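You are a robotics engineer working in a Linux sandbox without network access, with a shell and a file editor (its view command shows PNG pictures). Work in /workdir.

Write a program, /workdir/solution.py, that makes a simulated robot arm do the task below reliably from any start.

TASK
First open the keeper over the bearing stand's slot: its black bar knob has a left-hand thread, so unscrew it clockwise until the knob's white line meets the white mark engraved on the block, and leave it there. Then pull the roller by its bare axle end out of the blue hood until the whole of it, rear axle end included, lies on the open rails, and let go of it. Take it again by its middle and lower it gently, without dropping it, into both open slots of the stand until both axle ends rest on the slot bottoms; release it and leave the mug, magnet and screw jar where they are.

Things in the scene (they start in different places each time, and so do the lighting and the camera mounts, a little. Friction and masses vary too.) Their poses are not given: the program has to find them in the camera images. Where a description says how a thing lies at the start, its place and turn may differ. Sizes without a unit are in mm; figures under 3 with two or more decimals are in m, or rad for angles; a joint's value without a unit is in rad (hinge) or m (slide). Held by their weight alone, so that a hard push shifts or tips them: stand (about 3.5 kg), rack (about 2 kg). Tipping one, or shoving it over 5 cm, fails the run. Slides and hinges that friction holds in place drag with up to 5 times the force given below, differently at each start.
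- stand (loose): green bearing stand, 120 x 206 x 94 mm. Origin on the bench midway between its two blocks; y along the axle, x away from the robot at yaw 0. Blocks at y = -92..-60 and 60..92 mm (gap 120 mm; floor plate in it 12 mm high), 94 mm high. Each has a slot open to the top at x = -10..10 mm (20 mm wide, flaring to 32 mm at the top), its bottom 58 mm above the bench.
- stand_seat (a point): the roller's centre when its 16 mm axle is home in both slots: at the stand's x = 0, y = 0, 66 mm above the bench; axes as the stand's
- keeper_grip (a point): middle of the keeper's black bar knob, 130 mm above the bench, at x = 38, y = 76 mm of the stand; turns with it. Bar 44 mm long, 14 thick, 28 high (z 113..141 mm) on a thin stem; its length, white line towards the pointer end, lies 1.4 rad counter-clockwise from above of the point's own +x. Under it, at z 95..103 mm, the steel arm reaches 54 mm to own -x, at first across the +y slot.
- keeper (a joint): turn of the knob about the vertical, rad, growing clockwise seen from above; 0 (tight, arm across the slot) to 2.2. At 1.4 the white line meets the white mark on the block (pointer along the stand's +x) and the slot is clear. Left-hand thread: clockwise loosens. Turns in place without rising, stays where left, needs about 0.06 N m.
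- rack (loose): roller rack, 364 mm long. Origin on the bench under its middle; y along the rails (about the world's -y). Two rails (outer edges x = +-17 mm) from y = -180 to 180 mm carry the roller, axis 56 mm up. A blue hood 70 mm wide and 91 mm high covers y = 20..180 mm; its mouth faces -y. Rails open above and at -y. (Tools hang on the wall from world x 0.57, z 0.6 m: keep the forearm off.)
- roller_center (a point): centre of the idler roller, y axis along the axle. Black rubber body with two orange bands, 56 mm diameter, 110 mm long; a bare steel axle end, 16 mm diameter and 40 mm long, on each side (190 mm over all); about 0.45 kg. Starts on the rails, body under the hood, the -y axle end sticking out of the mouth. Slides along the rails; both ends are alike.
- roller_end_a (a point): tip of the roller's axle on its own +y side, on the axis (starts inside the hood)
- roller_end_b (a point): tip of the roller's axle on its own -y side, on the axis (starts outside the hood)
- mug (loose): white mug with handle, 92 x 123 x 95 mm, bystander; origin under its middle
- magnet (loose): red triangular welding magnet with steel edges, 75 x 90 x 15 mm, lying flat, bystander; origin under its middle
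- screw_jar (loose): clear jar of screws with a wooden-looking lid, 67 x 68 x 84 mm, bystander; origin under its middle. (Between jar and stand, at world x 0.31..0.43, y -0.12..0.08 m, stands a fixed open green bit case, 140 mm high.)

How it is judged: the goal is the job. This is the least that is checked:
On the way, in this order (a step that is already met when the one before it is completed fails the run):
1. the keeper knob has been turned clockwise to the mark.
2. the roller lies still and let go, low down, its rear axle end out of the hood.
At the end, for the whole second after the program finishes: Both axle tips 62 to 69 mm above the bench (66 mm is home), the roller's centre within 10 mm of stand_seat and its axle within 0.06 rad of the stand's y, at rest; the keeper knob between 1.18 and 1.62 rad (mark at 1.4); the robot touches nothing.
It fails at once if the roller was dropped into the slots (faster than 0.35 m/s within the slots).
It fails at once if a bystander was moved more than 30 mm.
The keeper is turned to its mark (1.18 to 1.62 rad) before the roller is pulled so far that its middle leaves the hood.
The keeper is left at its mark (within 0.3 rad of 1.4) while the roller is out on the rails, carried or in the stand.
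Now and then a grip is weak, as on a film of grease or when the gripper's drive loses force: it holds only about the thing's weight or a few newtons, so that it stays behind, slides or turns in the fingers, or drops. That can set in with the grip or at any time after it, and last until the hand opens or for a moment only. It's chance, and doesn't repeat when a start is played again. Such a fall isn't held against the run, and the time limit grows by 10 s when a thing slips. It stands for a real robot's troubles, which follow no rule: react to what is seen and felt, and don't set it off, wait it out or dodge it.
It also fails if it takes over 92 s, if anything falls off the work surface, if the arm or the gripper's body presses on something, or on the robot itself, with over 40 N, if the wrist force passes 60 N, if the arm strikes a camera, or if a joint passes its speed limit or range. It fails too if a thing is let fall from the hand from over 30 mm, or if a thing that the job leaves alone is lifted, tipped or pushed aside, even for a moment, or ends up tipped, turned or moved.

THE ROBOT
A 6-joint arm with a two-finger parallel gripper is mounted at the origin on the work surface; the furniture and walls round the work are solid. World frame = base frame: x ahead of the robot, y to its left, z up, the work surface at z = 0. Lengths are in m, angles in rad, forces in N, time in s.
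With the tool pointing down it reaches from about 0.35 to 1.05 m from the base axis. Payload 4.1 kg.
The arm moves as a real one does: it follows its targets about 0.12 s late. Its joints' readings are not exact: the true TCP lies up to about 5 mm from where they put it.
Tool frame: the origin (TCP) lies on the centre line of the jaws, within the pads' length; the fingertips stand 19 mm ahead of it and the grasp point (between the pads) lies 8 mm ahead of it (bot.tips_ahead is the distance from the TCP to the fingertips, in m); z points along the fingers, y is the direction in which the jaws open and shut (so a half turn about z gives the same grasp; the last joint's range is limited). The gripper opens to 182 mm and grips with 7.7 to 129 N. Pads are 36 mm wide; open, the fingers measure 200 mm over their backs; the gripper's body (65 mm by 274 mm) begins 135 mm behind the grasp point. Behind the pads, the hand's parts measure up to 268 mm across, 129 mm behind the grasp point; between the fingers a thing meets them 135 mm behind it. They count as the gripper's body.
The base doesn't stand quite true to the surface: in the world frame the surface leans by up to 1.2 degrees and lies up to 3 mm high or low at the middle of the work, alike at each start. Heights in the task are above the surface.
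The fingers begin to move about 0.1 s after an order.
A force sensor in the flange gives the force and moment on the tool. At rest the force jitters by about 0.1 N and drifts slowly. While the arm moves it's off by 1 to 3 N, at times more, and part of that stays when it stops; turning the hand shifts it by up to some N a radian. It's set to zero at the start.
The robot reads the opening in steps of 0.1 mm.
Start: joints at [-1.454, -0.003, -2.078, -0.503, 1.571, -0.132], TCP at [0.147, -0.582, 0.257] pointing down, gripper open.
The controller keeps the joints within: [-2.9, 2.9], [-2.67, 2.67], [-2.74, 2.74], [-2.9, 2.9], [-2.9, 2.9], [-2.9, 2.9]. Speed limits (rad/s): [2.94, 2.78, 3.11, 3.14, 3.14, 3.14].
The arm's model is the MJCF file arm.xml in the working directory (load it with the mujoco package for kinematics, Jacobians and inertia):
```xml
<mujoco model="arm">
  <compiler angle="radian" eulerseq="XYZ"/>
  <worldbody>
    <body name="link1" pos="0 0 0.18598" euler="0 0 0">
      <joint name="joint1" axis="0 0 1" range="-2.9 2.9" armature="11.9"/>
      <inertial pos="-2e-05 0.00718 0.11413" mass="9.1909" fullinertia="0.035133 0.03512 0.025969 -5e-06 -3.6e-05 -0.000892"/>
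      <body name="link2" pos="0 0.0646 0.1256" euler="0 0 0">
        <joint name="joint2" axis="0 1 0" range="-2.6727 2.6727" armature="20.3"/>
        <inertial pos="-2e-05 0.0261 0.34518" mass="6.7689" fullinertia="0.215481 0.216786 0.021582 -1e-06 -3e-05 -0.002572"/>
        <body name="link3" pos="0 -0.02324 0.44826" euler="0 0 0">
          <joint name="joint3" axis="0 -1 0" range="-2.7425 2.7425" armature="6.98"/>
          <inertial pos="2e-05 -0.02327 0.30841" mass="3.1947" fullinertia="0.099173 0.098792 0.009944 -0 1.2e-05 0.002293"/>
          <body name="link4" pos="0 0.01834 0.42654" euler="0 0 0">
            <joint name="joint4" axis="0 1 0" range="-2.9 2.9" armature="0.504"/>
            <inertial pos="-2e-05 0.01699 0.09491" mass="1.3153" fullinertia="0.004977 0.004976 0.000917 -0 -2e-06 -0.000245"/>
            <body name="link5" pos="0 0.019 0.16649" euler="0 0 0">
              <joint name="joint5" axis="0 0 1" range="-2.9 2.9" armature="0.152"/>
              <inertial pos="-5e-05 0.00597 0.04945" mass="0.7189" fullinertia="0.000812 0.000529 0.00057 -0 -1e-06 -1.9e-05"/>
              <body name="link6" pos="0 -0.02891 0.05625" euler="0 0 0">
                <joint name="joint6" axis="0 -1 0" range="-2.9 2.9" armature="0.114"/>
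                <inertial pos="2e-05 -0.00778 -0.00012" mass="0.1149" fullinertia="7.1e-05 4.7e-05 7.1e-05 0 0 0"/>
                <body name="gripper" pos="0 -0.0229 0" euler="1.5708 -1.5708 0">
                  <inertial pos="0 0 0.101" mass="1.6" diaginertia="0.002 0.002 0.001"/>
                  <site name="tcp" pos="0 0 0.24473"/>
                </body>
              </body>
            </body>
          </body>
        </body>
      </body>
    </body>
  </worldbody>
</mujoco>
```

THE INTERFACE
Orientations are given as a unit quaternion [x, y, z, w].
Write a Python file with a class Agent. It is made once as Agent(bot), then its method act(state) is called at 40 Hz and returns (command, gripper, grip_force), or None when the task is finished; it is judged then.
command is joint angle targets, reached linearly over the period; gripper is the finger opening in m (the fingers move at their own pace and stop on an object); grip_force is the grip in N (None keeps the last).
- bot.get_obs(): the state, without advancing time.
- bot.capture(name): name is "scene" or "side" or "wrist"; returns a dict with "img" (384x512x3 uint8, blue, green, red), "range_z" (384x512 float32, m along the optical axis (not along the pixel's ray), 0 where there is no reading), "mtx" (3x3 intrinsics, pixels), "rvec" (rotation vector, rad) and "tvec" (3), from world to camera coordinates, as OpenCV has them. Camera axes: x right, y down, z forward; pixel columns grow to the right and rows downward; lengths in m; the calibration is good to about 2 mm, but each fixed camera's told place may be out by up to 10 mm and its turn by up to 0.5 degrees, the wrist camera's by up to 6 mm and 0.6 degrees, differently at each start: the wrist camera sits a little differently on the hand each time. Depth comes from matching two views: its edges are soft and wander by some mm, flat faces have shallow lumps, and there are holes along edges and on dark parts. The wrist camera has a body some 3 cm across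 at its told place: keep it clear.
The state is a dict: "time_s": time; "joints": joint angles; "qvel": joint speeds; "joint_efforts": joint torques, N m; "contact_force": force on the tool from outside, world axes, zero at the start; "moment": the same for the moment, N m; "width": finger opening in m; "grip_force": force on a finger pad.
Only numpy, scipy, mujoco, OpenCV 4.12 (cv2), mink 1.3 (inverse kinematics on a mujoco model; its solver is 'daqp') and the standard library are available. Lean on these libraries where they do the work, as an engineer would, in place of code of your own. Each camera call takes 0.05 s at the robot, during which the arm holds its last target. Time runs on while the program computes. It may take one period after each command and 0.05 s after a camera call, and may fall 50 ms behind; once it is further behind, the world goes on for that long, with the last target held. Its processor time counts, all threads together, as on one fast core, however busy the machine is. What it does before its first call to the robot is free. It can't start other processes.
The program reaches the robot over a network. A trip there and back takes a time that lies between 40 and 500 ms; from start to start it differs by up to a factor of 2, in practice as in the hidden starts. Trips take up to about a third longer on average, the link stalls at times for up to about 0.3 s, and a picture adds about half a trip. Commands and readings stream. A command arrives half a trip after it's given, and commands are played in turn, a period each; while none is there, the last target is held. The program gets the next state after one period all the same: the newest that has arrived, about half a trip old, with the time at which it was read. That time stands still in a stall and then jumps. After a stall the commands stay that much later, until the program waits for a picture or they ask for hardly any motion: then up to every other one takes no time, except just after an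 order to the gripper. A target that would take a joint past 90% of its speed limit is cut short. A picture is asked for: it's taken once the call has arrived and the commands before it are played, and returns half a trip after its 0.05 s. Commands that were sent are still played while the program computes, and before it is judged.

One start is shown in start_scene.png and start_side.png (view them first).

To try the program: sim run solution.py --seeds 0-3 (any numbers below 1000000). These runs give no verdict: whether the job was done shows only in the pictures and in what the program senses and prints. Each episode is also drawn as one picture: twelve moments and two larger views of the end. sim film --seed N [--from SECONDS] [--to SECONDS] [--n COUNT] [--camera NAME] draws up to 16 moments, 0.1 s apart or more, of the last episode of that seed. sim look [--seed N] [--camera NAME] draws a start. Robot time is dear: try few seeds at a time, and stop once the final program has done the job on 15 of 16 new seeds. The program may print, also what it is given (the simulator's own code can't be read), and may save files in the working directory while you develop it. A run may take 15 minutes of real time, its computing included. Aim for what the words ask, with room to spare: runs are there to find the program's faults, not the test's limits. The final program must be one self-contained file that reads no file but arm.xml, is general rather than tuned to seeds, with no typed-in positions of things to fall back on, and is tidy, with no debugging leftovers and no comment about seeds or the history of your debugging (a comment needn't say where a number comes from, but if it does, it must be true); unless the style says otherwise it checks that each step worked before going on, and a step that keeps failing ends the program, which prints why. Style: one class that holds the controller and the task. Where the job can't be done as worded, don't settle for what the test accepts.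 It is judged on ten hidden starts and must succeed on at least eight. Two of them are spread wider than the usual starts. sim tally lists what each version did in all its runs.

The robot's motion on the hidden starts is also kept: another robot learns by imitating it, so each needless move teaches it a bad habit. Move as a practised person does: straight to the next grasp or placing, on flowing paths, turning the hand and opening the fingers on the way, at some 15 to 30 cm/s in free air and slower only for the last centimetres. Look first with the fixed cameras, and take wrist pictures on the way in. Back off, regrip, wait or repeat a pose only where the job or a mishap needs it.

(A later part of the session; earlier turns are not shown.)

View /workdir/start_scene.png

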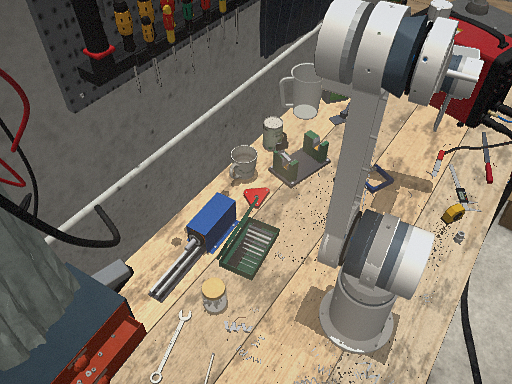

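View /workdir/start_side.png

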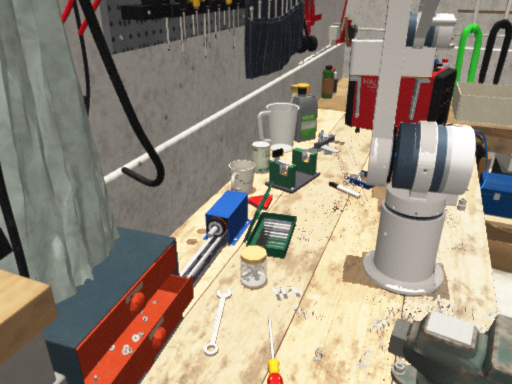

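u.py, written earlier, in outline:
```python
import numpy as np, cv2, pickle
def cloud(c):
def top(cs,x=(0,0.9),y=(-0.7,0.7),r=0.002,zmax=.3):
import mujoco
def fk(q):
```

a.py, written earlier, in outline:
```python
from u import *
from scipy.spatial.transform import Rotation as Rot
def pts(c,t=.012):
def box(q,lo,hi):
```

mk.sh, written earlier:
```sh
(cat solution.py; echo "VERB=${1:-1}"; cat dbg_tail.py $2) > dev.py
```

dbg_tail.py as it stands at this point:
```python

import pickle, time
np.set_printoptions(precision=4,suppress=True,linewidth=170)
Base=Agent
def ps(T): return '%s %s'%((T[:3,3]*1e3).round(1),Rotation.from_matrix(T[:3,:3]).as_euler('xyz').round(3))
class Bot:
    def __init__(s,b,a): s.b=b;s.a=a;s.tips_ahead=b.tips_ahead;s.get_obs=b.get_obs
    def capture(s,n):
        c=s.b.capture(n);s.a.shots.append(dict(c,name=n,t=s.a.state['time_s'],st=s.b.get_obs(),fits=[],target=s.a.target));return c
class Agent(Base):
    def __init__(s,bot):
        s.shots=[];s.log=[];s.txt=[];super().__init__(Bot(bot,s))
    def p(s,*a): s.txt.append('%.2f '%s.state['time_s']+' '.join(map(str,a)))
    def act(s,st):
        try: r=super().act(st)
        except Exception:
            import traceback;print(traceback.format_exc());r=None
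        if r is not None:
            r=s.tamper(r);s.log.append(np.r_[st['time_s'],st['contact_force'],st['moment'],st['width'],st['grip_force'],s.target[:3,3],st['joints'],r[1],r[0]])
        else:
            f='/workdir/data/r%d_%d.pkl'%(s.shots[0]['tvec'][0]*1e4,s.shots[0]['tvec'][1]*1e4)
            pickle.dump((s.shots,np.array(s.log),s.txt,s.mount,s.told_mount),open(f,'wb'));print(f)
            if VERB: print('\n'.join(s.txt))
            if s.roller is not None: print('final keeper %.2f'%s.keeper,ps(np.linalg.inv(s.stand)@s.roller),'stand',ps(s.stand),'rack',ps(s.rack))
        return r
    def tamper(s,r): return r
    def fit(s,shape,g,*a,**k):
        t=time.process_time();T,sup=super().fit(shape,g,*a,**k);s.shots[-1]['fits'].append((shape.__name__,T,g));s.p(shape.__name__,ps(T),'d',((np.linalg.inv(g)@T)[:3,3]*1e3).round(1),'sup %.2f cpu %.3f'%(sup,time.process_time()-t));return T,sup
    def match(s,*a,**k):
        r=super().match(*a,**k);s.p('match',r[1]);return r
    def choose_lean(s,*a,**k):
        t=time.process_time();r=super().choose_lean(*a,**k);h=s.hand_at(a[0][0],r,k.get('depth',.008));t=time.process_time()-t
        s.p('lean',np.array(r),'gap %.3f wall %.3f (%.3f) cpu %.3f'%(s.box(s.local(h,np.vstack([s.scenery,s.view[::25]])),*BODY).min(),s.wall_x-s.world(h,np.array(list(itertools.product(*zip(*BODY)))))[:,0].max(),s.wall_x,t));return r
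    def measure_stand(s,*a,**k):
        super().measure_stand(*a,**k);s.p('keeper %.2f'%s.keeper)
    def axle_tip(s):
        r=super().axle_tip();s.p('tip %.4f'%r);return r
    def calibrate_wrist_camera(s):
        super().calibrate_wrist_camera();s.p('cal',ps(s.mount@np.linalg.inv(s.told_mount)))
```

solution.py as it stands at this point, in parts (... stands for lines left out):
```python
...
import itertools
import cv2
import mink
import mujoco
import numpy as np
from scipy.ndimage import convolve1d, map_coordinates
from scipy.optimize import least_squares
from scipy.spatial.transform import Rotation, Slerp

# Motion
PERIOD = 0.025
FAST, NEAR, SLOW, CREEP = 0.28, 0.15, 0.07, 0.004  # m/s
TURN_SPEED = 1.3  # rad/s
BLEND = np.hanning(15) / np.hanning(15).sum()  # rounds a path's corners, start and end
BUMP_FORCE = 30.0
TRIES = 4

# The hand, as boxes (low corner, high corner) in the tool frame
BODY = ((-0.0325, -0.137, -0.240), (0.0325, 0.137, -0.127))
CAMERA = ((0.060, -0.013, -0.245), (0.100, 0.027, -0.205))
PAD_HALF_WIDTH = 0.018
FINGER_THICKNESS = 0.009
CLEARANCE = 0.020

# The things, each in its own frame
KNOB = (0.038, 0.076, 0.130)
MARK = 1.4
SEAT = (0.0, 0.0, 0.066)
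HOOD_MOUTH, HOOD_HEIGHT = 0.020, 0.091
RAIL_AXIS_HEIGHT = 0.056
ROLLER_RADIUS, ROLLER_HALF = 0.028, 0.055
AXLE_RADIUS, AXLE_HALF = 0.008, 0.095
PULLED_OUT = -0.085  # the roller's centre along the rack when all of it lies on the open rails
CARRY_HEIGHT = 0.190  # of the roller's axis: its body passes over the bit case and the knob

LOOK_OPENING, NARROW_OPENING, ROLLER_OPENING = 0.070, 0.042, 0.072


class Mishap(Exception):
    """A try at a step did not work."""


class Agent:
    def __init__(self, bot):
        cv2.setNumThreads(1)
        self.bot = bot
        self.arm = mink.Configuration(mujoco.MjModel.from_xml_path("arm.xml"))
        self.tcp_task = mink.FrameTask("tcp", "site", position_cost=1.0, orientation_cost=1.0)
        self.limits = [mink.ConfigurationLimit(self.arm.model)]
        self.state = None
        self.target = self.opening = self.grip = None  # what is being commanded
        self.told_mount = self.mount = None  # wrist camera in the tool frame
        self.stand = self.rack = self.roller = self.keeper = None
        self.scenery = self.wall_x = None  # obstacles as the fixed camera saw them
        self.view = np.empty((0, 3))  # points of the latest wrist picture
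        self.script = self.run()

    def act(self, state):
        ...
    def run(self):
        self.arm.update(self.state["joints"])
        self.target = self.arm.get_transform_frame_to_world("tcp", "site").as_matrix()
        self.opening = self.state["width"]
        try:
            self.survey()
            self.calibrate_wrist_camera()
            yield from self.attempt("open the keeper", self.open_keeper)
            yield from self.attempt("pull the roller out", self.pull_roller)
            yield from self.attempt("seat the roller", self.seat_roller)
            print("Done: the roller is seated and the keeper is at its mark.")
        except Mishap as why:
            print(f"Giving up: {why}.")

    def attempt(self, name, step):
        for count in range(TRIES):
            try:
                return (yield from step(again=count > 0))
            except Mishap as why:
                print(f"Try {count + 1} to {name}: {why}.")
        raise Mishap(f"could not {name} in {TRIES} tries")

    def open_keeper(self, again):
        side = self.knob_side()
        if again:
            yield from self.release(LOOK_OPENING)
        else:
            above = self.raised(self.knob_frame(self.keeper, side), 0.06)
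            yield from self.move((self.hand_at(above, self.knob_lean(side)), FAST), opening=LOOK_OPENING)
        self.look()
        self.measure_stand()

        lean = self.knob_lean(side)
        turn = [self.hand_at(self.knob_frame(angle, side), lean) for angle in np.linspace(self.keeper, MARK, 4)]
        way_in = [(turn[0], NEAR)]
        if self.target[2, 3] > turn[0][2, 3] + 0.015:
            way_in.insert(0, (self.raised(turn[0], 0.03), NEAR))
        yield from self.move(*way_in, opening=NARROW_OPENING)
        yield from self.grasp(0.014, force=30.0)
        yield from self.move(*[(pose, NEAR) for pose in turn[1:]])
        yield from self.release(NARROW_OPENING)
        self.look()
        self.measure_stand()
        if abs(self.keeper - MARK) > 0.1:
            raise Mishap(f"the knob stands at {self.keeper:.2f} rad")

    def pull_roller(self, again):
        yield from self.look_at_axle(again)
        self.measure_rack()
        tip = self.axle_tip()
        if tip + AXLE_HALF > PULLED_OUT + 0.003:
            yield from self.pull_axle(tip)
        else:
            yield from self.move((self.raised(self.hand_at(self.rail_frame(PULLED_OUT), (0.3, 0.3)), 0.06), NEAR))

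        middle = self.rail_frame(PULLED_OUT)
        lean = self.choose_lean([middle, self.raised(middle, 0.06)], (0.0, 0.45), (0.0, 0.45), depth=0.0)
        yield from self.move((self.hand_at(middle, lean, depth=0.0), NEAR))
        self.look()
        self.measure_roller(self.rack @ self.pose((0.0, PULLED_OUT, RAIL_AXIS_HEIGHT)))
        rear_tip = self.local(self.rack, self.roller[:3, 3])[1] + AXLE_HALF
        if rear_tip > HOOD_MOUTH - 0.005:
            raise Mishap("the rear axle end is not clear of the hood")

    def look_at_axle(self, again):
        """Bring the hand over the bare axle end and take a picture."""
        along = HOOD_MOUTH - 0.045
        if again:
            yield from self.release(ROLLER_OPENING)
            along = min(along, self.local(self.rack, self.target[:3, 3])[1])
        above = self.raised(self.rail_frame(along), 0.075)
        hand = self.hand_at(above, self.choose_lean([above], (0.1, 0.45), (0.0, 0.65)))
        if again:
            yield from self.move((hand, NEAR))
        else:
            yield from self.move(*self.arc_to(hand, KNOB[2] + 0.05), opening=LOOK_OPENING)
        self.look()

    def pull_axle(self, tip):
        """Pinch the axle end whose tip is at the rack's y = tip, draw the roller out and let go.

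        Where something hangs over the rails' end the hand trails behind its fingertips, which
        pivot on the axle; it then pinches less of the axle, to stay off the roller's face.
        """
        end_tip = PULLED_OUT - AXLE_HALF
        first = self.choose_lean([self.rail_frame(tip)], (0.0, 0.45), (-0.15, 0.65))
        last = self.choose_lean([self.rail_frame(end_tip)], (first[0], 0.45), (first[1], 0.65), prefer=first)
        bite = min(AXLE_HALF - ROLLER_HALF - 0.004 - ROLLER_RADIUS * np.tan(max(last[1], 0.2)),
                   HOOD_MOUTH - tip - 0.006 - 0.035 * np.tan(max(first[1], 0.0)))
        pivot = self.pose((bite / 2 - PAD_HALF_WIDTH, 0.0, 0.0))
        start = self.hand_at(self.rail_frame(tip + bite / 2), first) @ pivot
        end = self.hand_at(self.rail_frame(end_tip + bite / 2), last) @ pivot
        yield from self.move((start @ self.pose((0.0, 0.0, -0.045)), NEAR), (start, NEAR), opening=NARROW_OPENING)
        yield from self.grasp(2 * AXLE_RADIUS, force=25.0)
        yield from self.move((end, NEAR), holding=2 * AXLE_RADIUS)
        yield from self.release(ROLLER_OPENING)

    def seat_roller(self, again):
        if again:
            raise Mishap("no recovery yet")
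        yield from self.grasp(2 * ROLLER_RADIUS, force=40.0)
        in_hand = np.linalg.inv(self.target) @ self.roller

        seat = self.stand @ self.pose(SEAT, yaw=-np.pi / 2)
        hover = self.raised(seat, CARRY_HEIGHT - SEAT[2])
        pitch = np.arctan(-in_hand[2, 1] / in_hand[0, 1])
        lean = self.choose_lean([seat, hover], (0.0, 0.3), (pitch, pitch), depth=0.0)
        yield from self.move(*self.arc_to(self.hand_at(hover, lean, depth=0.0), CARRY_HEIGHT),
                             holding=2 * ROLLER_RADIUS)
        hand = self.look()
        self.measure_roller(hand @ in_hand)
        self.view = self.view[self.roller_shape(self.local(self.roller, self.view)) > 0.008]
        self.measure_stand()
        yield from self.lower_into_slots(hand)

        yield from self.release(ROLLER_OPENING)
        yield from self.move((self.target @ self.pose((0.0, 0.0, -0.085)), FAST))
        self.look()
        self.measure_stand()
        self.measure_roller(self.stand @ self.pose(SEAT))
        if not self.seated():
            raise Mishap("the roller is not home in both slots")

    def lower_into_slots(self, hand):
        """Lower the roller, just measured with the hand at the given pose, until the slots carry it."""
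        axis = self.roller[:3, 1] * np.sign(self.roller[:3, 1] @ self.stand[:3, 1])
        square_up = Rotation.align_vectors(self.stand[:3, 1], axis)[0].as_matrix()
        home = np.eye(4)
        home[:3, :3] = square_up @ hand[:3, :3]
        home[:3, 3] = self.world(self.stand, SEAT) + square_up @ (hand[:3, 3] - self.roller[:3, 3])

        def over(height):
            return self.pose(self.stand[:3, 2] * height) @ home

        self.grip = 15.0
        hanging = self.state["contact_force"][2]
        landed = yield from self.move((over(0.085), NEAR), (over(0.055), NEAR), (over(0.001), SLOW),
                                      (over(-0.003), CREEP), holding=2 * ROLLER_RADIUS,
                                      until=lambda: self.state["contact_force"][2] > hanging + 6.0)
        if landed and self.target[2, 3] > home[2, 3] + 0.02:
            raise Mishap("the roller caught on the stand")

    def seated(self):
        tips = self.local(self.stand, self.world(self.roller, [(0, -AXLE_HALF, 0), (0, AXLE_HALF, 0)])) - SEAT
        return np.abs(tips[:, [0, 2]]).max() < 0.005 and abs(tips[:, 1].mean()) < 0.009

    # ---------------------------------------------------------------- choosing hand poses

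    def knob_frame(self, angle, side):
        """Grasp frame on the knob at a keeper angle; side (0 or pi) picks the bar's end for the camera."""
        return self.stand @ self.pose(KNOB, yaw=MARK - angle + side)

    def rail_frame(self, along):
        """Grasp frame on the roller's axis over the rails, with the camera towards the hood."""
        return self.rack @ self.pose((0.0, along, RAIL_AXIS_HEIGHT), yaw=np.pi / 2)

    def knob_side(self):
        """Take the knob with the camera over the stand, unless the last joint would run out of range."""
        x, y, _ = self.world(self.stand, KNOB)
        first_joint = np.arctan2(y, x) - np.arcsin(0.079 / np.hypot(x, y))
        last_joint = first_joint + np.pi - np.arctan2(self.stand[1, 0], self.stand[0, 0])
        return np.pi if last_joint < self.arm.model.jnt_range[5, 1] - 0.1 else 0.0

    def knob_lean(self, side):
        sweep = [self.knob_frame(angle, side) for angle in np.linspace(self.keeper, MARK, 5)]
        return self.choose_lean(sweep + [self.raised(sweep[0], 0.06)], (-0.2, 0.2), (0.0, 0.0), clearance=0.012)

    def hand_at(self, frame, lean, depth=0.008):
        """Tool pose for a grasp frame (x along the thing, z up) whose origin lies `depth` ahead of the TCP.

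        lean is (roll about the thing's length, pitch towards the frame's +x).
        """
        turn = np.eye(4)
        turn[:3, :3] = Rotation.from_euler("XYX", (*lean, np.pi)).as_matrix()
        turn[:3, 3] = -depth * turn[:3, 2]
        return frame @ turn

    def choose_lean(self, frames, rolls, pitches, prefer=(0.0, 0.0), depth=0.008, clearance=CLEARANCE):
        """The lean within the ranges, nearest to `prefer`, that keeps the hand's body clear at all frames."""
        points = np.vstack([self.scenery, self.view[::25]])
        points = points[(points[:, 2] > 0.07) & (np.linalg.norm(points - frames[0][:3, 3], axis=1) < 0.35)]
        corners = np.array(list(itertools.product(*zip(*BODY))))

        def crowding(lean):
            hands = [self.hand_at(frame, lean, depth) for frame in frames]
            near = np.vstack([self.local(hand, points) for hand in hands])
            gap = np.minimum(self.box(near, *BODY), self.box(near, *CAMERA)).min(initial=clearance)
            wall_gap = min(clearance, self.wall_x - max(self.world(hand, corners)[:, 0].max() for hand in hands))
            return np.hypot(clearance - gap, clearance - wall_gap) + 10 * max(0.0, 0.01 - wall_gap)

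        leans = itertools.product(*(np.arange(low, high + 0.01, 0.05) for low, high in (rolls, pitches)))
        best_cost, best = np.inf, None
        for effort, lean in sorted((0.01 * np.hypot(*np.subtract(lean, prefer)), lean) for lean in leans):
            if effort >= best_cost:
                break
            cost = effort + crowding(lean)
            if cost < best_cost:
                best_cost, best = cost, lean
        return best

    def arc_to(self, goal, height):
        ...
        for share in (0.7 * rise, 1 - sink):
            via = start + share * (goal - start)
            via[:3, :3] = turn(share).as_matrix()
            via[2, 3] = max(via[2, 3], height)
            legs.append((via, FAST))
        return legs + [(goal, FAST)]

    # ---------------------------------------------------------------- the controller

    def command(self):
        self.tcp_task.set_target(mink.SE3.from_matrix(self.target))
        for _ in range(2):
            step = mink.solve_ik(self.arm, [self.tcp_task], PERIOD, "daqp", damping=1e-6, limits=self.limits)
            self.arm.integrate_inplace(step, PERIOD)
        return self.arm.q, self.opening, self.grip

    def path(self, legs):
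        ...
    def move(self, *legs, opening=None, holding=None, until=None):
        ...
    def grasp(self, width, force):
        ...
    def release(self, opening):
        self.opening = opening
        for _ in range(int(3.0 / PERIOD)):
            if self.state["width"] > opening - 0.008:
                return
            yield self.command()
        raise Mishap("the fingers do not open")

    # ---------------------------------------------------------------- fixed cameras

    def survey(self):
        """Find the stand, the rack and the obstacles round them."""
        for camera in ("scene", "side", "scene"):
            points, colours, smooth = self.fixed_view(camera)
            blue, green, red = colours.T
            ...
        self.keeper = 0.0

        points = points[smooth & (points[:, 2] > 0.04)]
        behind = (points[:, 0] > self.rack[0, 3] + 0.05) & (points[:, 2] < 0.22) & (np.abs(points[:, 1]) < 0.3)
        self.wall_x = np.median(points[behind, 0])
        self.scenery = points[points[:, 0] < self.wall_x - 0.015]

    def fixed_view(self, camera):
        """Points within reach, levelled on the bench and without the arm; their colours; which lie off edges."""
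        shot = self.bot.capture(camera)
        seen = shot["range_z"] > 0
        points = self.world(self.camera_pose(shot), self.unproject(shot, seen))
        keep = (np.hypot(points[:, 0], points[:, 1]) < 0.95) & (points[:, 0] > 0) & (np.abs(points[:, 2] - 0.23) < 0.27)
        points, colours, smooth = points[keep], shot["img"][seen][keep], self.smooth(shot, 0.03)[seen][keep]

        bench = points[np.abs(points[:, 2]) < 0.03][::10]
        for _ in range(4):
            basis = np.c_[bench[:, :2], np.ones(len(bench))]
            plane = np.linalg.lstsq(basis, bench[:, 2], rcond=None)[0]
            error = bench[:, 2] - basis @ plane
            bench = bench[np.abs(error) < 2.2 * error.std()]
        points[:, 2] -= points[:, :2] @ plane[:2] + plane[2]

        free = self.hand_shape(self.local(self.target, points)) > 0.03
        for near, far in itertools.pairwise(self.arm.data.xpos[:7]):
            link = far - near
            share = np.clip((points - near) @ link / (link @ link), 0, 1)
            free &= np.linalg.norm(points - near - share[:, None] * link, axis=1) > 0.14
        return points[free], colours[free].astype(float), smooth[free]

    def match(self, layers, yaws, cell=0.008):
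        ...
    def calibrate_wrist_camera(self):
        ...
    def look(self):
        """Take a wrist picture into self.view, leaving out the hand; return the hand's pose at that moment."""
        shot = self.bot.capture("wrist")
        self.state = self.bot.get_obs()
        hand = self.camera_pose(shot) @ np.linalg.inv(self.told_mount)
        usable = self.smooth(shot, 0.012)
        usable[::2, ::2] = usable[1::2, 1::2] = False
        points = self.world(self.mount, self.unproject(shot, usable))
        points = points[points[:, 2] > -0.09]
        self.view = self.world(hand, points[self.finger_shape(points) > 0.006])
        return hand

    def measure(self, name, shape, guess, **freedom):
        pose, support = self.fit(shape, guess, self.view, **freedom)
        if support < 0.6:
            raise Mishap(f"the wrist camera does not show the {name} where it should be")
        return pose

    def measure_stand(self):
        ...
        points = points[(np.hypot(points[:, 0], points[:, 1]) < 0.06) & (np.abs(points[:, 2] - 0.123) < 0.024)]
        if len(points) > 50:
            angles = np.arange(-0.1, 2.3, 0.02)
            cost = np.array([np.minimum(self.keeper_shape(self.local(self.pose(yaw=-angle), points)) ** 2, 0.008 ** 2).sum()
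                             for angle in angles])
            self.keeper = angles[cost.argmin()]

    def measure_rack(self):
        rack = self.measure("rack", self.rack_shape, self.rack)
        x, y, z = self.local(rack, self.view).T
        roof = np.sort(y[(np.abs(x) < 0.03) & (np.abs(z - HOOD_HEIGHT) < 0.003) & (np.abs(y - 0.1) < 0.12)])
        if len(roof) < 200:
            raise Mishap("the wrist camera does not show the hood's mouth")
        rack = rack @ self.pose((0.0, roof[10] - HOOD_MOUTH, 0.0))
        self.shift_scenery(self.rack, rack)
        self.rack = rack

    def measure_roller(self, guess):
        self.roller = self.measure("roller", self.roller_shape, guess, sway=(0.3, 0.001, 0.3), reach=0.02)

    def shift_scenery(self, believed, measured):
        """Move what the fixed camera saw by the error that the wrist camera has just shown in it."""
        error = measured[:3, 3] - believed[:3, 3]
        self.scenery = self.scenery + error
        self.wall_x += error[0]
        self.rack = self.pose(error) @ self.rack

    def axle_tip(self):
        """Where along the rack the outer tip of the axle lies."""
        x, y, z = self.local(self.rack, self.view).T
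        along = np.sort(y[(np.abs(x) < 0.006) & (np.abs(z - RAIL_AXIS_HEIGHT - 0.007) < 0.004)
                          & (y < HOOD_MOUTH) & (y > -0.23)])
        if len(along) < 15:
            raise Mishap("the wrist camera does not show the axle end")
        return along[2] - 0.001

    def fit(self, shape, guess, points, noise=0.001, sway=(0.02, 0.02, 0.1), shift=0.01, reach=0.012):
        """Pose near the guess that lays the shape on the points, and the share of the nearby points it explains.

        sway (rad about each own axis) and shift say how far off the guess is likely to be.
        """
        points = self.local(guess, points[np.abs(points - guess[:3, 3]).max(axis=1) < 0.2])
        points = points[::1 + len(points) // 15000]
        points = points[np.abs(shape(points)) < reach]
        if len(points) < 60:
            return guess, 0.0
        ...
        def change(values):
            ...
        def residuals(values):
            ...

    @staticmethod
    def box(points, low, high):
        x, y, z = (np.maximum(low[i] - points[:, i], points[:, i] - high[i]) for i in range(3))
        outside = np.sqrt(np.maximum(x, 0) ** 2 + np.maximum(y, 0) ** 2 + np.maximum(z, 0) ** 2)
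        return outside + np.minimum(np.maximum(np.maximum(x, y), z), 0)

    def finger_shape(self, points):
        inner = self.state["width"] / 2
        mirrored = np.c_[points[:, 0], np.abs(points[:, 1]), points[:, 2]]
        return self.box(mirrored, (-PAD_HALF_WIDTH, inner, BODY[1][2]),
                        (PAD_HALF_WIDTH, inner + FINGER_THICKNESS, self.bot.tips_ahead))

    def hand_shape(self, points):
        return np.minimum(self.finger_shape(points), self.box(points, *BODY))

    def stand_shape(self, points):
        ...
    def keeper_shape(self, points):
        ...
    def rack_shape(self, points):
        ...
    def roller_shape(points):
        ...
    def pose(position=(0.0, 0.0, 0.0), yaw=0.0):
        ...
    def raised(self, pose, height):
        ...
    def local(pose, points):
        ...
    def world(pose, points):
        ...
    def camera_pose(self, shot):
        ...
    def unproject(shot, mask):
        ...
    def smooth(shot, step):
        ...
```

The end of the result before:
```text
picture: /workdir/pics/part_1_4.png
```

```bash
cd /workdir; cat > a.py <<'E'
from u import *
from solution import Agent as A
a=A.__new__(A);ims=[]
for f in('r2651_3221','r3039_3528'):
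  shots,log,txt,mount,told=pickle.load(open(f'data/{f}.pkl','rb'))
  for ci,c in enumerate(shots[2:]):
    m=a.smooth(c,.012);p=a.world(a.camera_pose(c)@np.linalg.inv(told)@mount,a.unproject(c,m));C=c['img'][m];b,g,r=C.astype(float).T
    for n,T,_ in c['fits']:
        q=a.local(T,p)
        if n=='roller_shape':
            on=abs(a.roller_shape(q))<.004
            k=on&(r>60)&(g>.35*r)&(g<.65*r)&(b<.3*r);y=q[k,1]
            print(c['t'],[(len(v),np.percentile(v,[5,50,95])) for v in(y[y>0],y[y<0]) if len(v)],np.median(C[k],0),np.percentile(C[on&(abs(q[:,1])<.035)].max(1),[50,99]))
        if n=='stand_shape' and ci<2:
            k=q[:,2]>.099;ims.append(view(q[k],C[k],0,1,(-.03,.09),(.03,.15),.00025))
cv2.imwrite('o1.png',np.hstack(ims))
E
python a.py
```

View /workdir/o1.png

```text
11.5 [(576, array([0.0391, 0.0408, 0.0425])), (441, array([-0.0447, -0.0422, -0.0405]))] [  0.  69. 142.] [24. 43.]
13.9417 [(528, array([0.0391, 0.041 , 0.0426]))] [  0.  65. 134.] [25. 44.]
17.4833 [(529, array([0.0394, 0.0413, 0.0429]))] [  0.  66. 135.] [ 25. 109.]
20.425 [(291, array([0.0385, 0.0405, 0.0428])), (305, array([-0.0444, -0.0428, -0.0409]))] [  0.  69. 141.] [34. 44.]
11.5417 [(581, array([0.039 , 0.0413, 0.043 ]))] [  0.  61. 138.] [25. 46.]
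14.9333 [(570, array([0.0388, 0.0412, 0.043 ]))] [  0.   60.  135.5] [ 23. 111.]
18.25 [(262, array([0.0398, 0.0421, 0.0452])), (352, array([-0.043 , -0.041 , -0.0387]))] [  0.  62. 139.] [24. 31.]
```

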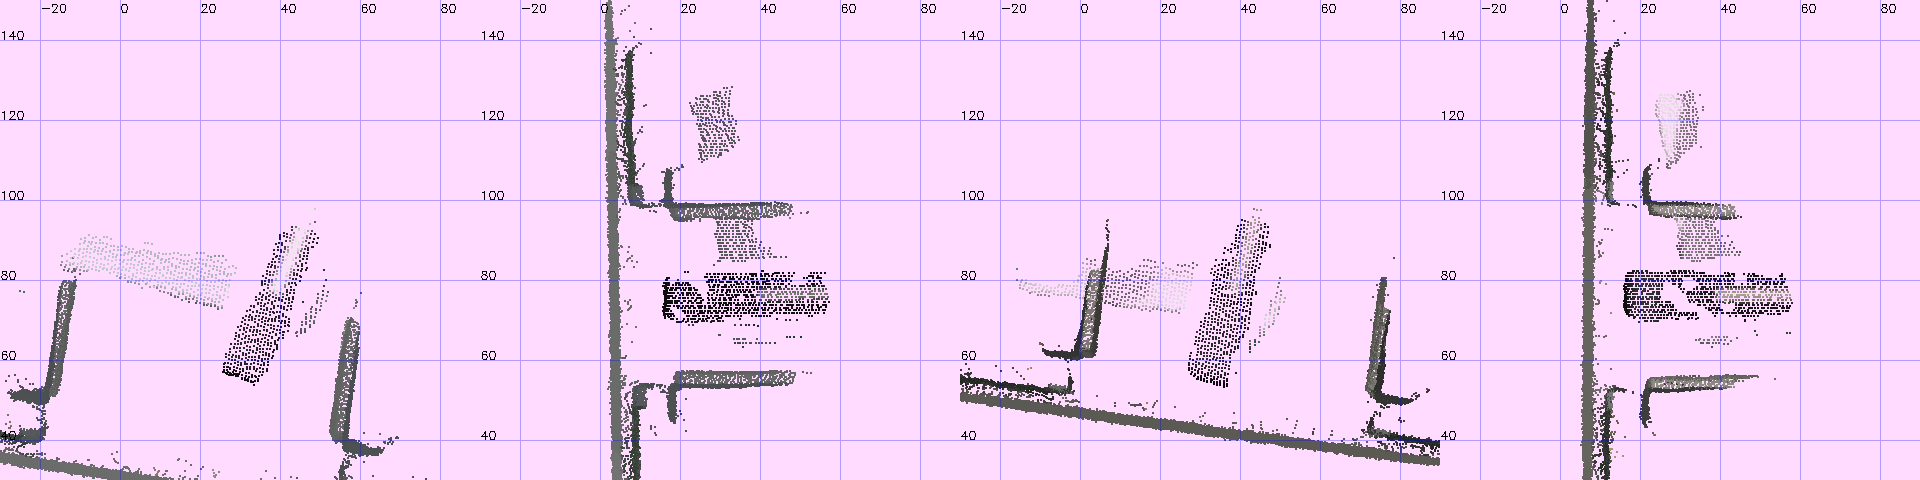

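```bash
cd /workdir; cat > ed.py <<'E'
s=open('solution.py').read()
def between(a,b,new):
    global s
    i=s.index(a);j=s.index(b,i);s=s[:i]+new+s[j:]
def rep(a,b):
    global s
    assert s.count(a)==1,(a,s.count(a));s=s.replace(a,b)
def save(): open('solution.py','w').write(s)
E
python - <<'E'
from ed import *
rep("LOOK_OPENING, NARROW_OPENING, ROLLER_OPENING = 0.070, 0.042, 0.072","KNOB_OPENING, AXLE_OPENING, WIDE_OPENING = 0.056, 0.036, 0.074\nLOOK_HEIGHT = 0.060  # of the hand over a grasp when it takes its picture")
rep("AXLE_RADIUS, AXLE_HALF = 0.008, 0.095\n","AXLE_RADIUS, AXLE_HALF = 0.008, 0.095\nBAND = 0.0415  # from the roller's centre to each orange band\n")
rep("PULLED_OUT = -0.085 ","PULLED_OUT = -0.088 ")
rep("MARK = 1.4\n","KNOB_THICKNESS = 0.014\nMARK = 1.4\n")
rep("        self.view = np.empty((0, 3))  # points of the latest wrist picture","        self.view = self.colours = np.empty((0, 3))  # points of the latest wrist picture")
between("    def open_keeper","    # ---------------------------------------------------------------- choosing",'''    def open_keeper(self, again):
        side = self.knob_side()
        if again:
            yield from self.release(KNOB_OPENING)
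        if np.linalg.norm(self.target[:2, 3] - self.world(self.stand, KNOB)[:2]) > 0.03:
            above = self.raised(self.knob_frame(self.keeper, side), LOOK_HEIGHT)
            yield from self.move((self.hand_at(above, self.knob_lean(side)), FAST), opening=WIDE_OPENING)
        self.look()
        self.measure_stand()
        self.measure_keeper()

        lean = self.knob_lean(side)
        turn = [self.hand_at(self.knob_frame(angle, side), lean) for angle in np.linspace(self.keeper, MARK, 4)]
        yield from self.move(*self.way_down(turn[0]), opening=KNOB_OPENING)
        yield from self.grasp(KNOB_THICKNESS, force=30.0)
        yield from self.move(*[(pose, NEAR) for pose in turn[1:]])
        yield from self.release(KNOB_OPENING)
        self.look()
        self.measure_stand()
        self.measure_keeper()
        if abs(self.keeper - MARK) > 0.12:
            raise Mishap(f"the knob stands at {self.keeper:.2f} rad")

    def pull_roller(self, again):
        if self.roller is None:
            yield from self.look_at_axle(again)
            tip = self.axle_tip()
        else:
            tip = self.local(self.rack, self.roller[:3, 3])[1] - AXLE_HALF
        self.roller = None
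        yield from self.pull_axle(tip)

        off_axle = self.target @ self.pose((-0.004, 0.0, -0.06))
        above = self.raised(self.middle_grasp(self.rail_frame(PULLED_OUT)), LOOK_HEIGHT)
        yield from self.move((off_axle, NEAR), (above, FAST), opening=WIDE_OPENING, open_from=0.3)
        self.look()
        self.measure_roller(self.rack @ self.pose((0.0, PULLED_OUT, RAIL_AXIS_HEIGHT)))
        if self.local(self.rack, self.roller[:3, 3])[1] + AXLE_HALF > HOOD_MOUTH - 0.004:
            raise Mishap("the rear axle end is not clear of the hood")

    def look_at_axle(self, again):
        """Bring the hand over the bare axle end and take a picture."""
        along = HOOD_MOUTH - 0.05
        if again:
            yield from self.release(AXLE_OPENING)
            along = np.clip(self.local(self.rack, self.target[:3, 3])[1] - 0.02, -0.14, along)
        above = self.raised(self.rail_frame(along), 0.075)
        hand = self.hand_at(above, self.choose_lean([above], (0.1, 0.45), (0.0, 0.65)))
        if np.linalg.norm((hand - self.target)[:2, 3]) < 0.1:
            yield from self.move((hand, NEAR), opening=WIDE_OPENING, open_from=0.4)
        else:
            yield from self.move(*self.arc_to(hand, KNOB[2] + 0.05, KNOB[2] + 0.05), opening=WIDE_OPENING)
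        self.look()
        if along > -0.08:
            self.measure_rack()

    def pull_axle(self, tip):
        """Pinch the axle end whose tip is at the rack's y = tip, draw the roller out and let go.

        Where something hangs over the rails' end the hand trails behind its fingertips, which
        pivot on the axle; it then pinches less of the axle, to stay off the roller's face.
        """
        end_tip = PULLED_OUT - AXLE_HALF
        first = self.choose_lean([self.rail_frame(tip)], (0.0, 0.45), (-0.15, 0.65))
        last = self.choose_lean([self.rail_frame(end_tip)], (first[0], 0.45), (first[1], 0.65), prefer=first)
        bite = min(AXLE_HALF - ROLLER_HALF - 0.002 - ROLLER_RADIUS * np.tan(max(last[1], 0.25)),
                   HOOD_MOUTH - tip - 0.008 - (HOOD_HEIGHT - RAIL_AXIS_HEIGHT) * np.tan(max(first[1], 0.0)))
        pivot = self.pose((bite / 2 - PAD_HALF_WIDTH, 0.0, 0.0))
        start = self.hand_at(self.rail_frame(tip + bite / 2), first) @ pivot
        end = self.hand_at(self.rail_frame(end_tip + bite / 2), last) @ pivot
        yield from self.move((start @ self.pose((-0.006, 0.0, -0.055)), NEAR),
                             (start @ self.pose((-0.003, 0.0, -0.015)), NEAR), (start, SLOW), opening=AXLE_OPENING)
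        yield from self.grasp(2 * AXLE_RADIUS, force=25.0)
        yield from self.move((end, NEAR), holding=2 * AXLE_RADIUS)
        yield from self.release(2 * AXLE_RADIUS + 0.014)

    def seat_roller(self, again):
        if again and not self.holds(2 * ROLLER_RADIUS):
            yield from self.find_lost_roller()
            if self.seated():
                return
        if not self.holds(2 * ROLLER_RADIUS):
            yield from self.move(*self.way_down(self.middle_grasp(self.roller_frame())))
            yield from self.grasp(2 * ROLLER_RADIUS, force=35.0)
            self.in_hand = np.linalg.inv(self.target) @ self.roller

        seat = self.stand @ self.pose(SEAT, yaw=-np.pi / 2)
        hover = self.raised(seat, CARRY_HEIGHT - SEAT[2])
        pitch = np.arctan(-self.in_hand[2, 1] / self.in_hand[0, 1])
        lean = self.choose_lean([seat, hover], (0.0, 0.3), (pitch, pitch), depth=0.0)
        lift = CARRY_HEIGHT if again else HOOD_HEIGHT + 0.04
        yield from self.move(*self.arc_to(self.hand_at(hover, lean, depth=0.0), lift, CARRY_HEIGHT),
                             holding=2 * ROLLER_RADIUS)
        hand = self.look()
        self.measure_roller_and_stand(hand @ self.in_hand)
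        self.in_hand = np.linalg.inv(hand) @ self.roller
        yield from self.lower_into_slots(hand)

        yield from self.release(WIDE_OPENING)
        yield from self.move((self.target @ self.pose((0.0, 0.0, -0.085)), NEAR))
        self.look()
        self.measure_roller_and_stand(self.stand @ self.pose(SEAT))
        if not self.seated():
            raise Mishap("the roller is not home in both slots")

    def lower_into_slots(self, hand):
        """Lower the roller, just measured with the hand at the given pose, until the slots carry it."""
        axis = self.roller[:3, 1] * np.sign(self.roller[:3, 1] @ self.stand[:3, 1])
        square_up = Rotation.align_vectors(self.stand[:3, 1], axis)[0].as_matrix()
        home = self.pose(self.world(self.stand, SEAT) + square_up @ (hand[:3, 3] - self.roller[:3, 3]))
        home[:3, :3] = square_up @ hand[:3, :3]
        legs = [(self.pose(self.stand[:3, 2] * height) @ home, speed)
                for height, speed in ((0.09, NEAR), (0.05, NEAR), (0.001, SLOW), (-0.0025, CREEP))]
        lift = []

        def carried():
            lift.append(self.state["contact_force"][2])
            nearly_home = self.target[2, 3] < home[2, 3] + 0.005
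            return lift[-1] - np.median(lift[-30:]) > (3.0 if nearly_home else 8.0)

        self.grip = 18.0  # lets the roller slide in the pads before the stiff arm can press hard
        yield from self.move(*legs, holding=2 * ROLLER_RADIUS, until=carried)
        if self.target[2, 3] > home[2, 3] + 0.005 or self.measured_hand()[2, 3] > home[2, 3] + 0.01:
            raise Mishap("the roller caught on the stand")

    def seated(self):
        tips = self.local(self.stand, self.world(self.roller, [(0, -AXLE_HALF, 0), (0, AXLE_HALF, 0)])) - SEAT
        return np.abs(tips[:, [0, 2]]).max() < 0.005 and abs(tips[:, 1].mean()) < 0.009

    def find_lost_roller(self):
        """Open the hand, find where the roller has come to rest and measure it from just above."""
        yield from self.release(WIDE_OPENING)
        height = CARRY_HEIGHT + 0.03
        lookouts = [self.raised(self.target, height - self.target[2, 3])]
        for share in (0.7, 0.2, -0.1):
            frame = self.pose(self.rack[:3, 3] + share * (self.stand - self.rack)[:3, 3], yaw=-np.pi / 2)
            lookouts.append(self.hand_at(frame @ self.pose((0.0, -0.08, height)), (0.0, 0.0)))
        found = self.spot_roller()
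        while found is None:
            if not lookouts:
                raise Mishap("no camera shows the roller")
            yield from self.move((lookouts.pop(0), FAST))
            found = self.spot_roller()
        self.roller = found
        above = self.raised(self.middle_grasp(self.roller_frame()), LOOK_HEIGHT)
        crossing = above[2, 3] if np.linalg.norm((above - self.target)[:2, 3]) < 0.02 else CARRY_HEIGHT
        yield from self.move(*self.arc_to(above, crossing, crossing))
        self.look()
        self.measure_roller(found)

''')
rep("self.stand = self.rack = self.roller = self.keeper = None","self.stand = self.rack = self.roller = self.keeper = None\n        self.in_hand = None  # the roller in the tool frame")
rep('''    def knob_side(self):''','''    def roller_frame(self):
        """Grasp frame on the roller's middle, with the camera at the end that suits the last joint."""
        frame = self.pose(self.roller[:3, 3])
        heading = np.arctan2(frame[1, 3], frame[0, 3]) - 1.1
        along = self.roller[:3, 1] * np.sign(self.roller[:2, 1] @ (np.cos(heading), np.sin(heading)))
        if abs(along[2]) > 0.7:
            raise Mishap("the roller stands on end")
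        across = np.cross((0.0, 0.0, 1.0), along) / np.hypot(*along[:2])
        frame[:3, :3] = np.c_[along, across, np.cross(along, across)]
        return frame

    def middle_grasp(self, frame):
        """Tool pose that takes the roller by its middle, as upright as its surroundings allow."""
        upright = np.arcsin(frame[2, 0])
        lean = self.choose_lean([frame, self.raised(frame, LOOK_HEIGHT)], (-0.4, 0.7), (-0.3, 0.5),
                                prefer=(0.0, upright), depth=0.0, opening=WIDE_OPENING)
        return self.hand_at(frame, lean, depth=0.0)

    def knob_side(self):''')
rep("self.raised(sweep[0], 0.06)], (-0.2, 0.2), (0.0, 0.0), clearance=0.012)","self.raised(sweep[0], LOOK_HEIGHT)], (-0.2, 0.2), (0.0, 0.0), clearance=0.012)")
between("    def choose_lean","    # ---------------------------------------------------------------- the controller",'''    def choose_lean(self, frames, rolls, pitches, prefer=(0.0, 0.0), depth=0.008, clearance=CLEARANCE, opening=None):
        """The lean within the ranges, nearest to `prefer`, that keeps the hand's body clear at all frames.

        If an opening is given, the fingers have to find room as well.
        """
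        points = np.vstack([self.scenery, self.view[::25]])
        points = points[(points[:, 2] > 0.05) & (np.linalg.norm(points - frames[0][:3, 3], axis=1) < 0.35)]
        beside = self.view[np.linalg.norm(self.view - frames[0][:3, 3], axis=1) < 0.12][::8]
        corners = np.array(list(itertools.product(*zip(*BODY))))

        def crowding(lean):
            hands = [self.hand_at(frame, lean, depth) for frame in frames]
            near = np.vstack([self.local(hand, points) for hand in hands])
            gap = np.minimum(self.box(near, *BODY), self.box(near, *CAMERA)).min(initial=clearance)
            wall_gap = min(clearance, self.wall_x - max(self.world(hand, corners)[:, 0].max() for hand in hands))
            cost = np.hypot(clearance - gap, clearance - wall_gap) + 10 * max(0.0, 0.01 - wall_gap)
            if opening:
                cost += 0.003 - self.finger_shape(self.local(hands[0], beside), opening).min(initial=0.003)
            return cost

        leans = itertools.product(*(np.arange(low, high + 0.01, 0.05) for low, high in (rolls, pitches)))
        best_cost, best = np.inf, None
        for effort, lean in sorted((0.02 * np.hypot(*np.subtract(lean, prefer)), lean) for lean in leans):
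            if effort >= best_cost:
                break
            cost = effort + crowding(lean)
            if cost < best_cost:
                best_cost, best = cost, lean
        return best

    def way_down(self, grasp):
        """Legs that line the hand up over a grasp and end slowly in it."""
        drop = self.target[2, 3] - grasp[2, 3]
        return [(self.raised(grasp, min(drop, height)), NEAR) for height in (0.04, 0.012)] + [(grasp, SLOW)]

    def arc_to(self, goal, lift, height):
        """Legs that go straight up to `lift`, climb to cross at `height` and sink to the goal."""
        start = self.raised(self.target, max(lift - self.target[2, 3], 0.0))
        legs = [(start, NEAR)]
        span = max(np.linalg.norm((goal - start)[:2, 3]), 0.001)
        turn = Slerp([0, 1], Rotation.from_matrix([start[:3, :3], goal[:3, :3]]))
        rise, sink = (np.clip((height - pose[2, 3]) / span, 0.0, 0.3) for pose in (start, goal))
        for share in (0.7 * rise, 1 - 0.7 * sink):
            via = start + share * (goal - start)
            via[:3, :3] = turn(share).as_matrix()
            via[2, 3] = max(via[2, 3], height)
            legs.append((via, FAST))
        return legs + [(goal, FAST)]

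''')
between("    def move(","    # ---------------------------------------------------------------- fixed",'''    def move(self, *legs, opening=None, open_from=0.0, holding=None, until=None):
        """Follow the legs, or stop when until() is true.

        The fingers go to `opening` from the share `open_from` of the way on; `holding` is a held thing's width.
        """
        force_limit = max(BUMP_FORCE, np.linalg.norm(self.state["contact_force"]) + 20.0)
        path = self.path(legs)
        for index, pose in enumerate(path):
            if opening and index >= open_from * len(path):
                self.opening = opening
            yield self.command(pose)
            if holding and not self.holds(holding):
                raise Mishap("the roller slipped out of the fingers")
            if until and until():
                return
            if index > LAG and np.linalg.norm(self.state["contact_force"]) > force_limit:
                for back in path[max(index - LAG - 6, 0):index][::-2]:
                    yield self.command(back)
                raise Mishap("the hand met something in its way")

    def holds(self, width):
        return self.opening == 0.0 and abs(self.state["width"] - width) < 0.006

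    def grasp(self, width, force):
        """Close the fingers on something of the given width; if the grip comes out weak, take it afresh."""
        for _ in range(2):
            self.opening, self.grip = 0.0, force
            since, last_width = self.state["time_s"] + 0.6, self.state["width"]
            while self.state["time_s"] < since + (0.03 if self.state["grip_force"] > force / 2 else 0.2):
                yield self.command(self.target)
                if self.state["width"] < last_width - 0.001:
                    since, last_width = self.state["time_s"], self.state["width"]
            if not self.holds(width):
                raise Mishap(f"the fingers stopped at {self.state['width'] * 1000:.0f} mm, not {width * 1000:.0f} mm")
            if self.state["grip_force"] > force / 2:
                return
            yield from self.release(width + 0.012)
        raise Mishap("the grip stays weak")

    def release(self, opening):
        self.opening = opening
        for _ in range(int(3.0 / PERIOD)):
            if self.state["width"] > opening - 0.008:
                return
            yield self.command(self.target)
        raise Mishap("the fingers do not open")

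''')
rep('''    def command(self):
        self.tcp_task.set_target(mink.SE3.from_matrix(self.target))''','''    def measured_hand(self):
        arm = mink.Configuration(self.arm.model, self.state["joints"])
        return arm.get_transform_frame_to_world("tcp", "site").as_matrix()

    def command(self, pose):
        self.target = pose
        self.tcp_task.set_target(mink.SE3.from_matrix(pose))''')
rep('''self.target = self.arm.get_transform_frame_to_world("tcp", "site").as_matrix()''','self.target = self.measured_hand()')
rep("BUMP_FORCE = 30.0","LAG = 10  # periods from a command to the reading that shows its effect\nBUMP_FORCE = 35.0")
rep('''    def fixed_view(self''','''    def spot_roller(self):
        """The roller's pose once it lies still, from whichever camera shows it, or None."""
        for camera in ("wrist", "scene", "side"):
            before = None
            for _ in range(15):
                if camera == "wrist":
                    self.look()
                    found = self.search_roller(self.view, self.colours, noise=0.001)
                else:
                    found = self.search_roller(*self.fixed_view(camera)[:2], noise=0.003)
                if found is None:
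                    break
                if before is not None and np.linalg.norm((found - before)[:3, 3]) < 0.005:
                    return found
                before = found
        return None

    def search_roller(self, points, colours, noise):
        """Look for a black cylinder with orange bands anywhere on the bench."""
        raised = (points[:, 2] > 0.025) & (points[:, 2] < 0.16) & (points[:, 0] < self.wall_x)
        orange = raised & self.orange(colours)
        body = points[orange | (raised & (colours.max(axis=1) < 65))]
        guess, score = self.match(
            [(points[orange], [(-0.024, 0.024, y - 0.008, y + 0.008) for y in (-BAND, BAND)], 0.5),
             (body, [(-0.024, 0.024, -ROLLER_HALF, ROLLER_HALF)], 0.5)], np.arange(0.0, np.pi, 0.13))
        if score < 0.3:
            return None
        x, y, z = self.local(guess, body).T
        crest = (np.abs(x) < 0.016) & (np.abs(y) < ROLLER_HALF - 0.005)
        if crest.sum() < 20:
            return None
        slope, top = np.polyfit(y[crest], z[crest], 1)
        guess[2, 3] = top - 0.9 * ROLLER_RADIUS
        guess[:3, :3] = guess[:3, :3] @ Rotation.from_euler("x", np.arctan(slope)).as_matrix()
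        found, support = self.fit(self.roller_shape, guess, body, noise, sway=(0.3, 0.001, 0.3), reach=0.02)
        on_bands = np.abs(self.roller_shape(self.local(found, points[orange]))) < 0.008
        return found if support > 0.6 and on_bands.sum() >= 8 else None

    def fixed_view(self''')
rep('''        points = points[points[:, 2] > -0.09]
        self.view = self.world(hand, points[self.finger_shape(points) > 0.006])
''','''        free = (points[:, 2] > -0.09) & (self.finger_shape(points, self.state["width"]) > 0.007)
        self.view, self.colours = self.world(hand, points[free]), shot["img"][usable][free].astype(float)
''')
between("    def measure(self","    def measure_rack",'''    def measure(self, name, shape, guess, points, **freedom):
        pose, support = self.fit(shape, guess, points, **freedom)
        if support < 0.6:
            raise Mishap(f"the wrist camera does not show the {name} where it should be")
        return pose

    def measure_stand(self, usable=slice(None)):
        stand = self.measure("stand", self.stand_shape, self.stand, self.view[usable])
        self.shift_scenery(self.stand, stand)
        self.stand = stand

    def measure_keeper(self):
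        points = self.local(self.stand, self.view) - (*KNOB[:2], 0.0)
        points = points[(np.hypot(points[:, 0], points[:, 1]) < 0.06) & (np.abs(points[:, 2] - 0.123) < 0.024)]
        if len(points) < 50:
            raise Mishap("the wrist camera does not show the knob")
        angles = np.arange(-0.1, 2.3, 0.02)
        misfit = [np.minimum(self.keeper_shape(self.local(self.pose(yaw=-angle), points)), 0.008) for angle in angles]
        self.keeper = angles[np.linalg.norm(misfit, axis=1).argmin()]

''')
rep('self.rack_shape, self.rack)','self.rack_shape, self.rack, self.view)')
between("    def measure_roller(self","    def shift_scenery",'''    def measure_roller(self, guess):
        """Fit the roller's axis to its rubber body, and its place along the axis to the bands."""
        orange = self.orange(self.colours)
        body = self.view[orange | (self.colours.max(axis=1) < 80)]
        body = body[self.local(self.mount, self.local(self.target, body))[:, 2] < 0.6]
        body = body[body[:, 2] > guess[2, 3] + guess[2, 1] * self.local(guess, body)[:, 1] - 0.015]
        roller = self.measure("roller", self.roller_shape, guess, body, sway=(0.3, 0.001, 0.3), reach=0.025)
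        bands = self.local(roller, self.view[orange])
        along = bands[(np.abs(np.hypot(bands[:, 0], bands[:, 2]) - ROLLER_RADIUS) < 0.004)
                      & (np.abs(bands[:, 1]) < 2 * BAND), 1]
        if len(along) < 15:
            raise Mishap("the wrist camera does not show the roller's bands")
        self.roller = roller @ self.pose((0.0, np.median(along - BAND * np.sign(along)), 0.0))

    def measure_roller_and_stand(self, guess):
        self.measure_roller(guess)
        self.measure_stand(self.roller_shape(self.local(self.roller, self.view)) > 0.008)

    @staticmethod
    def orange(colours):
        blue, green, red = colours.T
        return (red > 55) & (green > 0.33 * red) & (green < 0.64 * red) & (blue < 0.3 * red)

'''.replace("        body = body[self.local(self.mount, self.local(self.target, body))[:, 2] < 0.6]\n",""))
rep('''    def finger_shape(self, points):
        inner = self.state["width"] / 2
''','''    def finger_shape(self, points, opening):
        inner = opening / 2
''')
rep("np.minimum(self.finger_shape(points), ",'np.minimum(self.finger_shape(points, self.state["width"]), ')
save()
t=open('dbg_tail.py').read()
t=t.replace('''            r=s.tamper(r);''','''            if np.linalg.norm(st['contact_force'])>30 and not getattr(s,'dumped',0): s.dumped=1;print('HIGH',st['time_s'],st['contact_force'])
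            r=s.tamper(r);''').replace("def p(s,*a): s.txt.append('%.2f '%s.state['time_s']+' '.join(map(str,a)))","def p(s,*a):\n        s.txt.append('%.2f '%s.state['time_s']+' '.join(map(str,a)));open('/workdir/data/r%d_%d.txt'%(s.shots[0]['tvec'][0]*1e4,s.shots[0]['tvec'][1]*1e4),'w').write('\\n'.join(s.txt))\n        if len(s.txt)==1: print('r%d_%d'%(s.shots[0]['tvec'][0]*1e4,s.shots[0]['tvec'][1]*1e4))").replace(";print(f)","")
t=t.replace("            if VERB:","""            L=np.array(s.log);F=np.linalg.norm(L[:,1:4],axis=1);seg=np.split(np.arange(len(L)),np.nonzero(np.diff(L[:,8]>1))[0]+1);print('peakF free/grip',[round(F[k].max()) for k in seg],' | '.join(x for x in s.txt if 'lean' not in x and 'shape' not in x and 'match' not in x and 'cal' not in x))
            print(' '.join(x.split('lean')[1].split('(')[0] for x in s.txt if 'lean' in x).replace('gap 0.','g').replace('wall 0.','w'))
            if VERB:""")
t+='''    def measure_roller(s,g):
        super().measure_roller(g);s.p('roller d',((np.linalg.inv(g)@s.roller)[:3,3]*1e3).round(1))
'''
open('dbg_tail.py','w').write(t)
E
sh mk.sh 0; sim run dev.py --seeds 1-4
```

```text
seed 1: ran (24.19 s, 0.33 s of it while the program computed)
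  peaks (forces smoothed over 0.04 s; joint_speed as a share of its limit): {'wrist_N': 14.7, 'joint_speed': 0.53}
  printed:
    r3061_3331
    Try 1 to pull the roller out: the rear axle end is not clear of the hood.
    Done: the roller is seated and the keeper is at its mark.
    peakF free/grip [3, 16, 7, 13, 5, 12, 5, 15, 3] 2.49 keeper 0.00 | 5.53 keeper 0.10 | 7.82 tip -0.0242 | 11.93 roller d [ 0.9 12.1 -0.5] | 15.36 roller d [ 1.1 -0.6 -0.6] | 19.55 roller d [ 0.2 -0.1 -0.7] | 19.55 keeper 1.34 | 22.87 roller d [ 0.1 -0.9 -0.6] | 22.87 keeper 1.34
     [-0.  0.] g123 w084   [-0.  0.] g117 w082   [0.1 0. ] g063 w025   [0.1 0. ] g050 w023   [0.25 0.55] g020 w038   [0.1  0.15] g028 w022   [0.15 0.5 ] g020 w026   [0.25 0.55] g020 w038   [0.1  0.15] g028 w022   [0.1  0.15] g030 w025   [0.   0.15] g082 w089 
    final keeper 1.34 [-0.8 -0.5 65.6] [ 0.002 -0.003 -0.001] stand [ 418.6 -342.4   -0.3] [-0.004  0.011  0.252] rack [509.2 116.6  -2. ] [ 0.002 -0.016  3.126]
seed 2: ran (21.38 s, 0.32 s of it while the program computed)
  peaks (forces smoothed over 0.04 s; joint_speed as a share of its limit): {'wrist_N': 17.75, 'joint_speed': 0.51}
  printed:
    r2668_3306
    Done: the roller is seated and the keeper is at its mark.
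    peakF free/grip [4, 13, 6, 10, 3, 19, 3] 2.51 keeper 0.00 | 5.54 keeper 0.16 | 7.90 tip -0.0263 | 12.03 roller d [-0.5  1.7 -0.8] | 16.32 roller d [-0.3  3.1 -1.5] | 16.32 keeper 1.34 | 20.06 roller d [ 1.  -0.7 -0.6] | 20.06 keeper 1.34
     [-0.  0.] g091 w039   [-0.  0.] g090 w042   [0.2 0. ] g064 w026   [0.2 0. ] g033 w022   [0.35 0.6 ] g019 w031   [0.25 0.15] g031 w026   [0.2  0.15] g025 w020   [0.   0.15] g080 w095 
    final keeper 1.34 [-0.4 -0.3 65.5] [-0.001 -0.001 -0.004] stand [ 426.4 -342.6   -0.2] [-0.007  0.008 -0.268] rack [522.2 124.8  -2. ] [-0.    -0.016  3.065]
seed 3: ran (20.3 s, 0.33 s of it while the program computed)
  peaks (forces smoothed over 0.04 s; joint_speed as a share of its limit): {'wrist_N': 10.47, 'joint_speed': 0.43}
  printed:
    r2754_3432
    Done: the roller is seated and the keeper is at its mark.
    peakF free/grip [3, 6, 6, 12, 3, 9, 3] 2.41 keeper 0.00 | 5.42 keeper 0.04 | 7.78 tip -0.0271 | 11.84 roller d [-0.8  1.8 -0.2] | 16.17 roller d [-0.2  0.1 -0.3] | 16.17 keeper 1.36 | 18.98 roller d [-0.  -0.7 -0. ] | 18.98 keeper 1.36
     [-0.  0.] g114 w082   [-0.  0.] g114 w075   [0.25 0.  ] g065 w026   [0.25 0.  ] g038 w023   [0.3  0.65] g027 w021   [0.25 0.15] g028 w021   [0.25 0.1 ] g026 w023   [0.  0.1] g075 w117 
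    final keeper 1.36 [-0.2 -0.8 65.8] [ 0.002  0.    -0.01 ] stand [ 403.4 -341.5   -2.2] [-0.008  0.009  0.022] rack [535.7 114.8  -4.1] [ 0.003 -0.016 -3.102]
seed 4: ran (24.14 s, 0.38 s of it while the program computed)
  peaks (forces smoothed over 0.04 s; joint_speed as a share of its limit): {'wrist_N': 11.22, 'joint_speed': 0.41}
  printed:
    r2829_3393
    Try 1 to pull the roller out: the rear axle end is not clear of the hood.
    Done: the roller is seated and the keeper is at its mark.
    peakF free/grip [4, 16, 6, 8, 3, 9, 3, 6, 3, 13, 3] 2.17 keeper 0.00 | 5.42 keeper 0.18 | 7.87 tip -0.0224 | 11.91 roller d [-1.5 17.8 -0.4] | 15.20 roller d [-0.9 -0.8 -0.3] | 19.59 roller d [-0.2  0.6 -1.9] | 19.59 keeper 1.36 | 22.82 roller d [ 0.3 -1.  -0.3] | 22.82 keeper 1.36
     [-0.  0.] g081 w072   [-0.  0.] g079 w074   [0.3 0. ] g104 w024   [ 0.3  -0.15] g015 w020   [0.3  0.35] g023 w021   [ 0.3 -0. ] g032 w020   [0.3  0.25] g024 w023   [0.3  0.35] g023 w021   [ 0.3 -0. ] g039 w020   [ 0.3 -0. ] g044 w024   [ 0. -0.] g073 w125 
    final keeper 1.36 [ 0.7 -0.5 65.7] [ 0.    -0.    -0.012] stand [ 389.3 -420.1   -0.3] [-0.009  0.012 -0.26 ] rack [542.5  69.3  -2.5] [ 0.    -0.025 -3.067]
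seed 1 drawn, picture: /workdir/pics/film_18_1.png
seed 2 drawn, picture: /workdir/pics/film_18_2.png
seed 3 drawn, picture: /workdir/pics/film_18_3.png
seed 4 drawn, picture: /workdir/pics/film_18_4.png
4 run
```

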